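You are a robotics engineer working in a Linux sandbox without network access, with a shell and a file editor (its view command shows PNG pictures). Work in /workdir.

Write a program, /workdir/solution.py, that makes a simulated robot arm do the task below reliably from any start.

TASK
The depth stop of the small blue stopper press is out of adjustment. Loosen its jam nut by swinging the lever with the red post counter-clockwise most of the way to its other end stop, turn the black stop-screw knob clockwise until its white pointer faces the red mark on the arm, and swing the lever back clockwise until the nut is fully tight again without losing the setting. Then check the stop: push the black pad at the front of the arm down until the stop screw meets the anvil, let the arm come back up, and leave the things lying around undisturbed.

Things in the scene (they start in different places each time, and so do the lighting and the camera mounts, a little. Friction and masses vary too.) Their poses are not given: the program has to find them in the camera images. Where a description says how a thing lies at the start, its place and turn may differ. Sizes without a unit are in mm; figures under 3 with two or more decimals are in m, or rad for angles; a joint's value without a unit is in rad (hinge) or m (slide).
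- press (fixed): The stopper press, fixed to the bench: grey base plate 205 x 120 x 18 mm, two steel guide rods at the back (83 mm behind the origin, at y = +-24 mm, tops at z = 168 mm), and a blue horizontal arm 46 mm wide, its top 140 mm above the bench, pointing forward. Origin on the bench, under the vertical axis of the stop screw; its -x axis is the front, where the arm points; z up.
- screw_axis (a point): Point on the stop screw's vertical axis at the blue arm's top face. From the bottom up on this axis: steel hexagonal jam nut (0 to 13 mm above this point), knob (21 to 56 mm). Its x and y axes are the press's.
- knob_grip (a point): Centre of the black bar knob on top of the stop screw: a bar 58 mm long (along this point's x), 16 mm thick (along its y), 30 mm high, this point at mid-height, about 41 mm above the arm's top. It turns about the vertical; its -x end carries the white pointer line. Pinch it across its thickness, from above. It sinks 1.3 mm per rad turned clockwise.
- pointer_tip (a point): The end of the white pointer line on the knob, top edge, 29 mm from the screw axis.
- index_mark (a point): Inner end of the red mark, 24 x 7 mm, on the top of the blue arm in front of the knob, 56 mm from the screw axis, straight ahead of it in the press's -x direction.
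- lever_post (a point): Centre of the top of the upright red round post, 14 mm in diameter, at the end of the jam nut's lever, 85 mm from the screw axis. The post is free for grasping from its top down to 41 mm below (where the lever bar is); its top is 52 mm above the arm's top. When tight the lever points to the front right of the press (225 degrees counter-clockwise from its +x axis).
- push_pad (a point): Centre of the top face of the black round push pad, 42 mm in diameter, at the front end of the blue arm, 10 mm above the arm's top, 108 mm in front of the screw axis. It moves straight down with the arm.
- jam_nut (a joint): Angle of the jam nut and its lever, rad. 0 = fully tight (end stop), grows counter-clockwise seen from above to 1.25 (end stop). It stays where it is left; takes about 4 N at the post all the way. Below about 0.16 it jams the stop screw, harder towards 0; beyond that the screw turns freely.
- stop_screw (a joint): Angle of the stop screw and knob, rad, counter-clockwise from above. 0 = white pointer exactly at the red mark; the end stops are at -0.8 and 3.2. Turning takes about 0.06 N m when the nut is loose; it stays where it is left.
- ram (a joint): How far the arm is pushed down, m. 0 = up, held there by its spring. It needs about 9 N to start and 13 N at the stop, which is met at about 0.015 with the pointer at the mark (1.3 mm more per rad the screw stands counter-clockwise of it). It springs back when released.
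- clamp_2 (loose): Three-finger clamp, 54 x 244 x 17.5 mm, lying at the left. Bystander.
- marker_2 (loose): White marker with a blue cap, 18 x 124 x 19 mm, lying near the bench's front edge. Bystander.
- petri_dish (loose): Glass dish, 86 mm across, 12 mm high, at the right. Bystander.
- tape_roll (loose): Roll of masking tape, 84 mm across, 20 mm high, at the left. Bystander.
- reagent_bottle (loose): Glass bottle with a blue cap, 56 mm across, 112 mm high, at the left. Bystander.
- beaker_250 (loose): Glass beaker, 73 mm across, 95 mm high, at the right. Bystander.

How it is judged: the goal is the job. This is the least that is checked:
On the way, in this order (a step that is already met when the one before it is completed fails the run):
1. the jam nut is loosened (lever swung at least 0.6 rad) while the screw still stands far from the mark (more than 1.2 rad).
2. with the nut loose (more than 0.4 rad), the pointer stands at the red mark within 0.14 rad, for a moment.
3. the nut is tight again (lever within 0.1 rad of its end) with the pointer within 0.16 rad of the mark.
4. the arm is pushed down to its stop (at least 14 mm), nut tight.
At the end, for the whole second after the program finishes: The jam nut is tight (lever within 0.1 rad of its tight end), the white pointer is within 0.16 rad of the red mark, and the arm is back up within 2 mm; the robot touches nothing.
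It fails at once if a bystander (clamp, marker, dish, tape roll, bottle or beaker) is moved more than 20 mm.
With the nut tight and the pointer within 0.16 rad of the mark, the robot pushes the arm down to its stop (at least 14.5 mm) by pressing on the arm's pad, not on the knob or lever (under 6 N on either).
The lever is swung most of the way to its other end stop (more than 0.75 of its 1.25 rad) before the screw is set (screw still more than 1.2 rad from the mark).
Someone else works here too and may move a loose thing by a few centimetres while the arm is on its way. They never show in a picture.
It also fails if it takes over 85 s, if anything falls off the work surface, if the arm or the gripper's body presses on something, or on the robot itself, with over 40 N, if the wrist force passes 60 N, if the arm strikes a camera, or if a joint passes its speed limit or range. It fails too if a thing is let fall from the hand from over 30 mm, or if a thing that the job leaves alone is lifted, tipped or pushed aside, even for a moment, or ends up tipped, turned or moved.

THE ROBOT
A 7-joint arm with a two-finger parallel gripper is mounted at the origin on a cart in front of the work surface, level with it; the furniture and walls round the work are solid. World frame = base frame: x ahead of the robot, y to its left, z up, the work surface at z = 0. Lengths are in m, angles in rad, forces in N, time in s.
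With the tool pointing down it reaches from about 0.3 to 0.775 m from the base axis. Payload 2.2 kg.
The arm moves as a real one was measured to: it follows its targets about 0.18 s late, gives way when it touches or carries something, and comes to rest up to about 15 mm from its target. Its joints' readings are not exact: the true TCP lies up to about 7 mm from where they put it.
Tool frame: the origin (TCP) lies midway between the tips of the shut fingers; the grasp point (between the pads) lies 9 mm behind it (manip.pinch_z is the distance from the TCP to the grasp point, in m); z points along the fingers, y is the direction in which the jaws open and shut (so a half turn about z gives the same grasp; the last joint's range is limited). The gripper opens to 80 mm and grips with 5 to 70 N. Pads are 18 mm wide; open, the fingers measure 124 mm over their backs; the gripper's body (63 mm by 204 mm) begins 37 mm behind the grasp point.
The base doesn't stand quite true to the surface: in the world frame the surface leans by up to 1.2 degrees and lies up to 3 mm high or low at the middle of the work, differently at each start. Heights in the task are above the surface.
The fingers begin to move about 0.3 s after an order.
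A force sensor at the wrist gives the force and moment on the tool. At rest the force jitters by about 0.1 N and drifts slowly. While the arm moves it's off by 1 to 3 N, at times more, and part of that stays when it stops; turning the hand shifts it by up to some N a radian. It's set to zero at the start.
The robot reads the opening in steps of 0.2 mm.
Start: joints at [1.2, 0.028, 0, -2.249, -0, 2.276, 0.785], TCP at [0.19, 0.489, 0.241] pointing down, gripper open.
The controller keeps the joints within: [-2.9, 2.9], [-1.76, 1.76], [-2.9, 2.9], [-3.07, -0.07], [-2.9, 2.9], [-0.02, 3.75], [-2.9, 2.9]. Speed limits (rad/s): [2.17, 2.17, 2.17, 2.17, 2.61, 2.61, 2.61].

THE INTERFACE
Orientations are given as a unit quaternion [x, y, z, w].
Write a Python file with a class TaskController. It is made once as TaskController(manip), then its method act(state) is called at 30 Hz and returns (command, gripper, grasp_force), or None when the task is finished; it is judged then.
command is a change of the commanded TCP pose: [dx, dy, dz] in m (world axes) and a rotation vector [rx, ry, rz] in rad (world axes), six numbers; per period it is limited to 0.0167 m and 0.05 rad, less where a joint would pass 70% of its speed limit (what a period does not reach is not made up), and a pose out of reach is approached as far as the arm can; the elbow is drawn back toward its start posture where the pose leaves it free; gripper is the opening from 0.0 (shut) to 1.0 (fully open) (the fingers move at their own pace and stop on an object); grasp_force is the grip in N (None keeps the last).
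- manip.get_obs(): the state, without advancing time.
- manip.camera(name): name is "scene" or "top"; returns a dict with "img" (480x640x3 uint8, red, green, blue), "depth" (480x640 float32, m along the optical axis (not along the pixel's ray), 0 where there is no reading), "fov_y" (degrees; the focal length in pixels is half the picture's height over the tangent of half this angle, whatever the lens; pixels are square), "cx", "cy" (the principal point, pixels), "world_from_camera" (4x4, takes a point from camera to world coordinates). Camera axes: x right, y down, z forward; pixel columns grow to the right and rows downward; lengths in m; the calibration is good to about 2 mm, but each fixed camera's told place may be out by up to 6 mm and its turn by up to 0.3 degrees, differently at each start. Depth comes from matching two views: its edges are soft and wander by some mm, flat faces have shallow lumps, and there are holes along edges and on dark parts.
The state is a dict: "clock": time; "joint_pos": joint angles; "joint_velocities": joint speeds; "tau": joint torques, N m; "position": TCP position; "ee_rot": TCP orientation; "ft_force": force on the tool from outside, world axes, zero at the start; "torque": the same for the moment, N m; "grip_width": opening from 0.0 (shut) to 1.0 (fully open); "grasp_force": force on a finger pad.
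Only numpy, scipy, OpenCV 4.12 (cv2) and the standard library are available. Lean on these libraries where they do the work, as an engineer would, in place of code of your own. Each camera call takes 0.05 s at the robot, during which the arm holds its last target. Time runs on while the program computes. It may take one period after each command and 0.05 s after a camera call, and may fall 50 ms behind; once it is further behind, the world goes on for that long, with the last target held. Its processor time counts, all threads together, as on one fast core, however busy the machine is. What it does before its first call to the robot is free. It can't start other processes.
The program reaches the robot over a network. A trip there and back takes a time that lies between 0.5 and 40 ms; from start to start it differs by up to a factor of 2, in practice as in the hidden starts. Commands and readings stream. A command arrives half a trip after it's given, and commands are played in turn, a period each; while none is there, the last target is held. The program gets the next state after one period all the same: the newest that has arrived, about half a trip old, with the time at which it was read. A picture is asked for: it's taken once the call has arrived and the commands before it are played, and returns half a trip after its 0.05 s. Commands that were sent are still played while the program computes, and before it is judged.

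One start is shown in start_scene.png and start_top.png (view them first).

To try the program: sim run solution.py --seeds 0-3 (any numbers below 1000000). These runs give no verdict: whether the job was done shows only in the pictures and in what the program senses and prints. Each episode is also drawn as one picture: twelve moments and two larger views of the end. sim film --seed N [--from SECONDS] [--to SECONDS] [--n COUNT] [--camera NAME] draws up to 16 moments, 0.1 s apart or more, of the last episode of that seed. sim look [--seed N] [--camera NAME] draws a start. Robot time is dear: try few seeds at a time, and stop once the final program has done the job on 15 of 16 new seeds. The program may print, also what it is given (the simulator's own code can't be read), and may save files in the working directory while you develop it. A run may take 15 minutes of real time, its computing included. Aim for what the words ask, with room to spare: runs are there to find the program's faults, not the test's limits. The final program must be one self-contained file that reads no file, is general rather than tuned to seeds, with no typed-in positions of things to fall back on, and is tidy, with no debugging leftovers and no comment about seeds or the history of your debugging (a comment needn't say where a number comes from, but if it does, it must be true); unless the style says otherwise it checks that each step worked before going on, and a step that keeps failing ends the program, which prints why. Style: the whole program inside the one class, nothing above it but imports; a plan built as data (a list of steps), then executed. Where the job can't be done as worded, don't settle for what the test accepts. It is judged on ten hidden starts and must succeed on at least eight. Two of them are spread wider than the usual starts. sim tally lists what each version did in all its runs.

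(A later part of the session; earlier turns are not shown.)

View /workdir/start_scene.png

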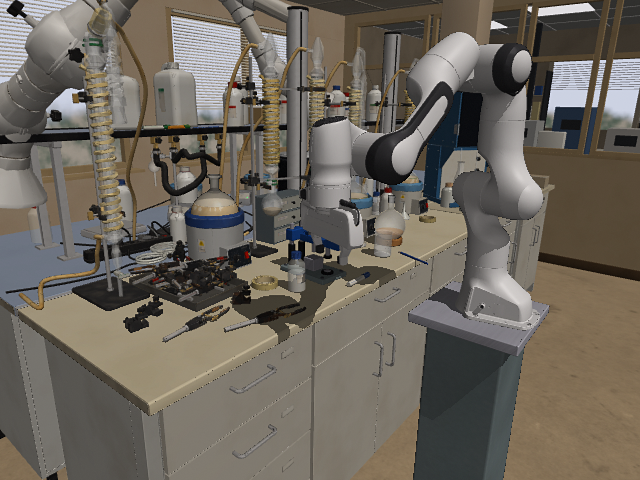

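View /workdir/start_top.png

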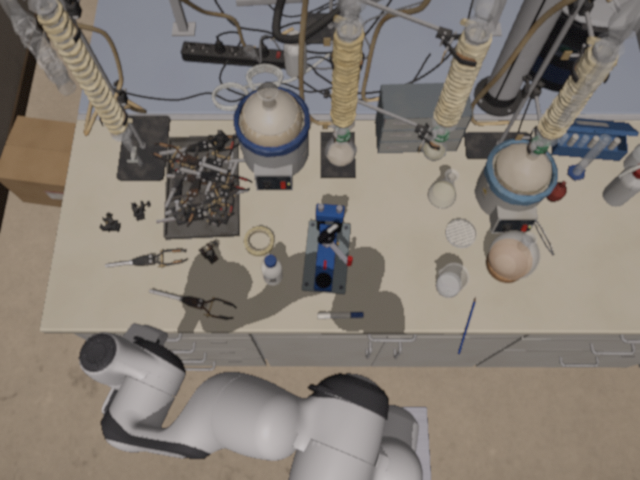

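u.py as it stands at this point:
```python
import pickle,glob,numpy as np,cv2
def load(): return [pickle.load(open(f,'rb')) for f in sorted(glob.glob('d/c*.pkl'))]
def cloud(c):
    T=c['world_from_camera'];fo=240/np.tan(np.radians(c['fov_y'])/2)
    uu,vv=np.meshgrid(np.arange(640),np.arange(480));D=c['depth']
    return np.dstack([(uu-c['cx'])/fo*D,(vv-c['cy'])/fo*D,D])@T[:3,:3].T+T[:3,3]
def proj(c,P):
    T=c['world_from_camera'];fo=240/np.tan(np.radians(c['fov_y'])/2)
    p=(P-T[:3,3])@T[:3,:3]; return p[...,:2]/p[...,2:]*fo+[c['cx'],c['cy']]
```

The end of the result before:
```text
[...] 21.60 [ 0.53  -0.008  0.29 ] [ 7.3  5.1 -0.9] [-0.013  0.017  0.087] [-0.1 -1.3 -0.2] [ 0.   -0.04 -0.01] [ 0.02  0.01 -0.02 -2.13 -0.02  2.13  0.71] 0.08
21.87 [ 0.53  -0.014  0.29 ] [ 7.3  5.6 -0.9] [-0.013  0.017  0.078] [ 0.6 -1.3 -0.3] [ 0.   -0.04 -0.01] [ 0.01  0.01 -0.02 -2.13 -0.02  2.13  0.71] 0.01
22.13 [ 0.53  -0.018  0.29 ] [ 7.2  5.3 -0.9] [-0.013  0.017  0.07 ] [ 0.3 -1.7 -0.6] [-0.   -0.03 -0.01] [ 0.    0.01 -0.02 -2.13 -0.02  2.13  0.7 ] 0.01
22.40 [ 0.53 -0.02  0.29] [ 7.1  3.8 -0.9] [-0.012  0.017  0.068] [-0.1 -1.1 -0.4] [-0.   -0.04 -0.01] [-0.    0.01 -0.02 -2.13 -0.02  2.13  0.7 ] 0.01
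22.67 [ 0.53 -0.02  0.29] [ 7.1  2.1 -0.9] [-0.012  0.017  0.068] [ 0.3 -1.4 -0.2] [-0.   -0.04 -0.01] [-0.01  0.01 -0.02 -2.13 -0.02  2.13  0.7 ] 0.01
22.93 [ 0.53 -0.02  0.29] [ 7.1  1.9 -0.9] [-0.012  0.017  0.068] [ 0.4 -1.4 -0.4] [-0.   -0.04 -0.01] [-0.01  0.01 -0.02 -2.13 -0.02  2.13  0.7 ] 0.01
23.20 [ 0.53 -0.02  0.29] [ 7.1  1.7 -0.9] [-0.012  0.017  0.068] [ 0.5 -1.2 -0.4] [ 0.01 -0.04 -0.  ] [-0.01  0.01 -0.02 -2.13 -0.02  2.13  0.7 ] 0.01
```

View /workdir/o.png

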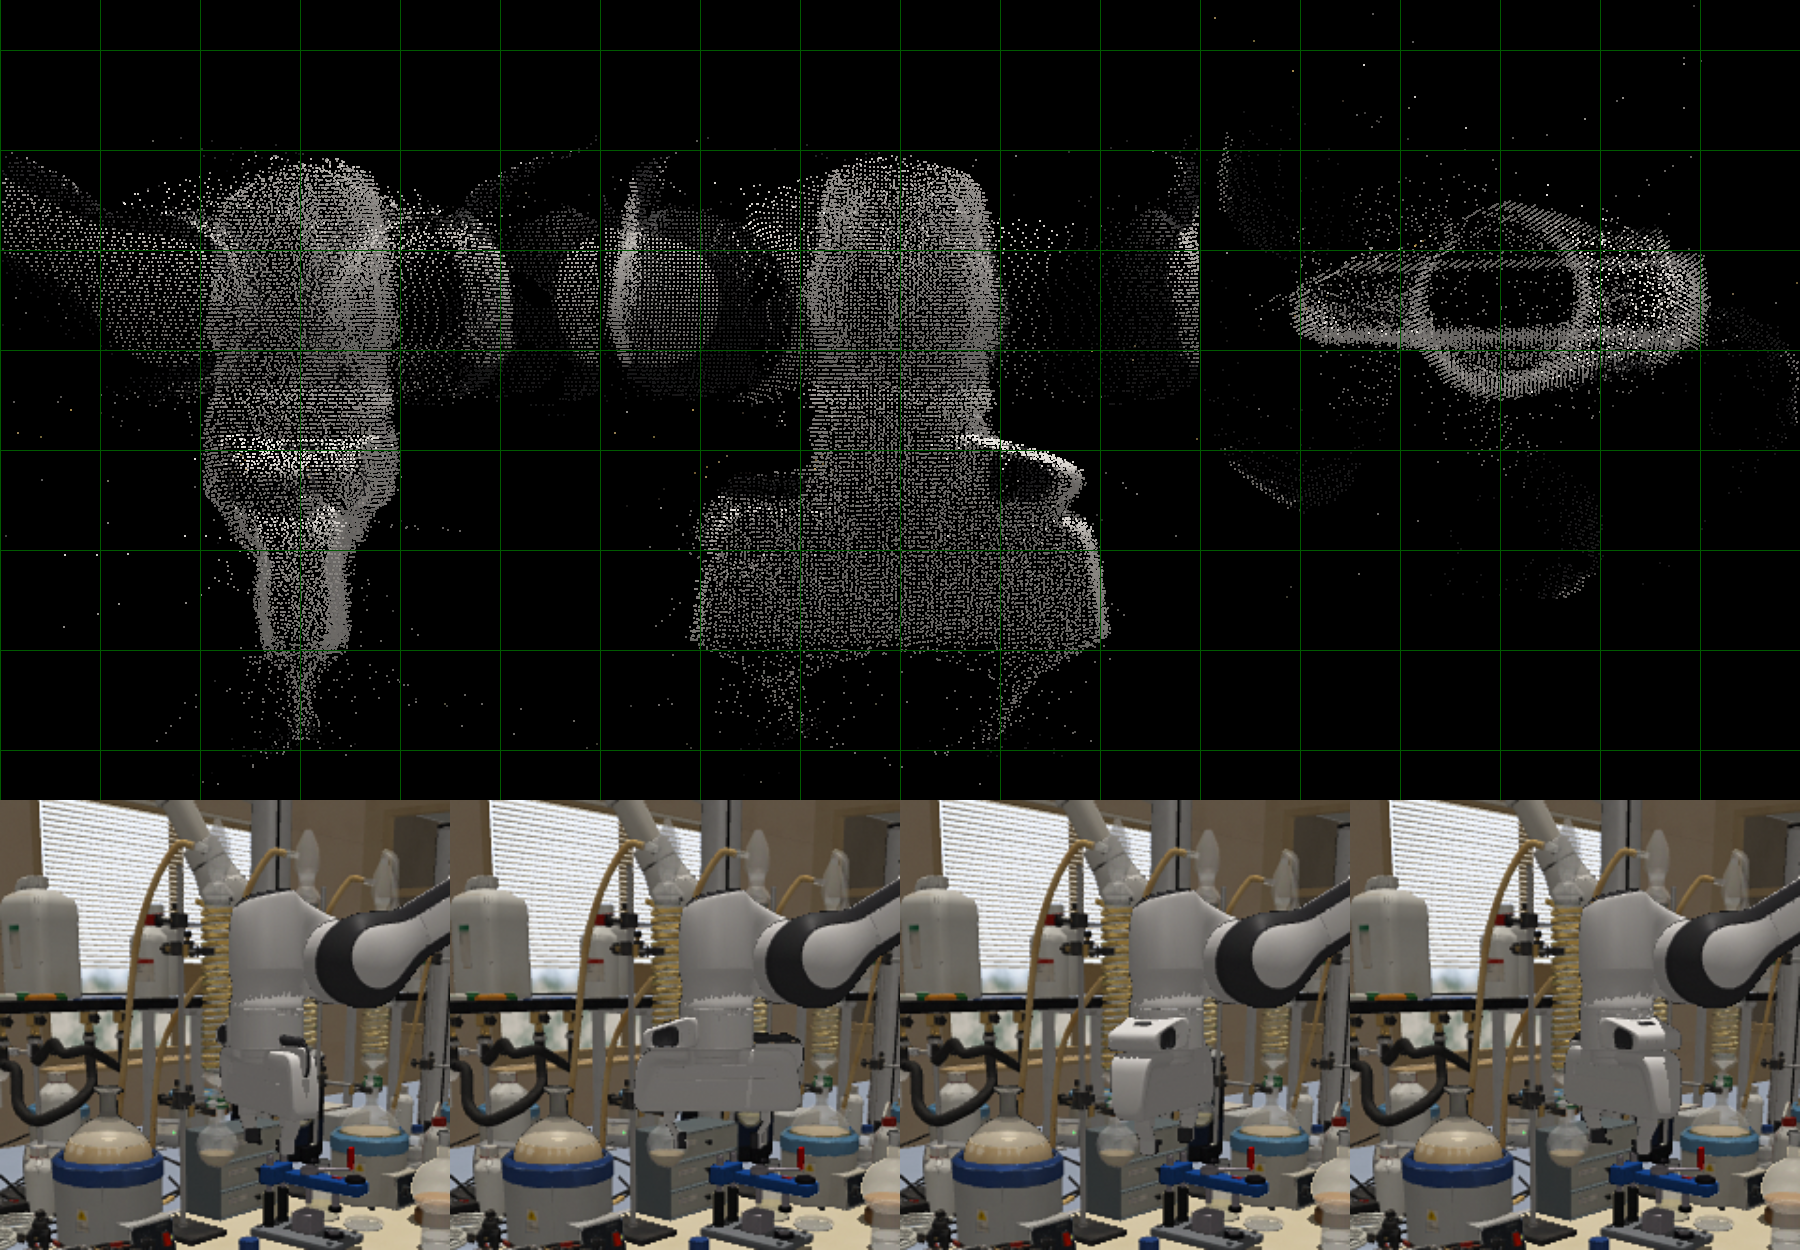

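```bash
cd /workdir; cat > p1.py <<'E'
from u import *
import time
from scipy import ndimage, optimize
np.set_printoptions(precision=3,suppress=True,linewidth=200)
def bench(P,D):
    p=P[(D>0)&(abs(P[...,2])<.035)&(P[...,0]>.36)&(P[...,0]<.78)&(abs(P[...,1])<.45)][::5]
    A=np.c_[p[:,:2],np.ones(len(p))];k=np.ones(len(p),bool)
    for tol in(.015,.008,.006,.005):
        c=np.linalg.lstsq(A[k],p[k,2],rcond=None)[0];k=abs(A@c-p[:,2])<tol
    return c
def W(pl,pose,pts):
    z=np.r_[-pl[:2],1];z/=np.linalg.norm(z);x=np.r_[np.cos(pose[2]),np.sin(pose[2]),0];x-=z*(x@z);x/=np.linalg.norm(x)
    return pts@np.array([x,np.cross(z,x),z])+np.r_[pose[:2],pl@np.r_[pose[:2],1]]
def samp(c,F,P):
    uv=proj(c,P);return ndimage.map_coordinates(F,[uv[...,1],uv[...,0]],order=1)
def disc(x,y,z,r,n=8): a=np.arange(n)*2*np.pi/n;return np.c_[x+r*np.cos(a),y+r*np.sin(a),np.full(n,z)]/1000
def line(x0,x1,y,z,n=6): return np.c_[np.linspace(x0,x1,n),np.full(n,y),np.full(n,z)]/1000
t=[]
for d in load():
    c=dict(d['top'][0]);img=np.mean([k['img'] for k in d['top']],0).astype('f4');c['depth']=np.median([k['depth'] for k in d['top']],0)
    pl=bench(cloud(c),c['depth'])
    r,g,b=img.transpose(2,0,1);s=r+g+b+30
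    red=np.clip((r-np.maximum(g,b))/s,0,1);blue=np.clip((b-r)/s,0,1);gray=s/800
    n,lab,stats,cen=cv2.connectedComponentsWithStats((red>.09).astype('u1'))
    T=c['world_from_camera'];fo=240/np.tan(np.radians(c['fov_y'])/2);res=[]
    for (u,v),st in zip(cen[1:],stats[1:]):
        if st[4]>150: continue
        ray=T[:3,:3]@[(u-c['cx'])/fo,(v-c['cy'])/fo,1];p=T[:3,3]+ray*(.14-T[2,3])/ray[2]
        if not .3<np.hypot(*p[:2])<.78: continue
        for a in np.arange(-3.14,3.14,.06):
            pose=np.r_[p[0]+.068*np.cos(a),p[1]+.068*np.sin(a),a]
            f=lambda F,q:samp(c,F,W(pl,pose,q)).mean()
            res.append((f(blue,np.r_[line(-80,-45,14,140),line(-80,-45,-14,140)])+f(blue,disc(83,0,160,8))+f(red,line(-77,-59,0,140))-f(blue,disc(-108,0,150,12))-f(gray,disc(-108,0,150,12))+.3*f(gray,np.r_[disc(83,24,168,3),disc(83,-24,168,3)]),*pose))
    best=max(res);print(pl,pl@[.55,0,1],np.array(best),n)
    X,Y=np.meshgrid(np.arange(.125,-.145,-.0005),np.arange(.08,-.11,-.0005),indexing='ij')
    uv=proj(c,W(pl,best[1:],np.dstack([X,Y,X*0+.14]))).astype('f4')
    t.append(cv2.remap(img[...,::-1],uv[...,0],uv[...,1],cv2.INTER_CUBIC).clip(0,255).astype('u1'))
cv2.imwrite('o.png',np.vstack([np.hstack(t[i:i+5]) for i in range(0,15,5)]))
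E
python3 p1.py
```

View /workdir/o.png

```text
[ 0.02   0.002 -0.01 ] 0.0008741886917735375 [ 0.707  0.664 -0.098  0.1  ] 24
[ 0.008  0.018 -0.01 ] -0.005815882468767226 [ 0.709  0.618  0.074 -0.02 ] 35
[-0.     0.011 -0.004] -0.0037288888572599667 [ 0.669  0.648 -0.016 -0.5  ] 22
[-0.018  0.006  0.013] 0.002843320018035469 [0.531 0.499 0.225 0.28 ] 76
[ 0.004  0.019 -0.008] -0.005562027262332528 [ 0.283  0.527  0.05  -0.68 ] 12
[ 0.018 -0.005 -0.01 ] 0.0003682312877649526 [ 0.798  0.609  0.181 -0.38 ] 24
[ 0.009 -0.008 -0.002] 0.0027709619324063385 [0.684 0.514 0.088 0.64 ] 39
[-0.01   0.005  0.006] 0.0009059550158034566 [ 0.464  0.614  0.001 -0.38 ] 15
[-0.003  0.019 -0.009] -0.011025237574506887 [ 0.641  0.55  -0.003 -0.14 ] 111
[ 0.016  0.018 -0.007] 0.0020510019607941944 [ 0.67   0.616  0.061 -0.02 ] 43
[-0.011  0.003  0.015] 0.008689448962420637 [ 0.29   0.545 -0.025  0.16 ] 40
[-0.014 -0.003  0.005] -0.0024634735459052263 [ 0.688  0.618 -0.026 -0.08 ] 22
[-0.006 -0.002  0.003] -0.00015974252541250565 [ 0.736  0.585 -0.093 -0.26 ] 81
[-0.009 -0.006  0.007] 0.001826142823529363 [ 0.648  0.544 -0.041  0.28 ] 37
[-0.012  0.014  0.008] 0.00135139956428924 [ 0.474  0.548 -0.118 -0.74 ] 22
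[ 0.003 -0.005 -0.006] -0.004613891507340225 [ 0.795  0.649 -0.046 -0.86 ] 33
```

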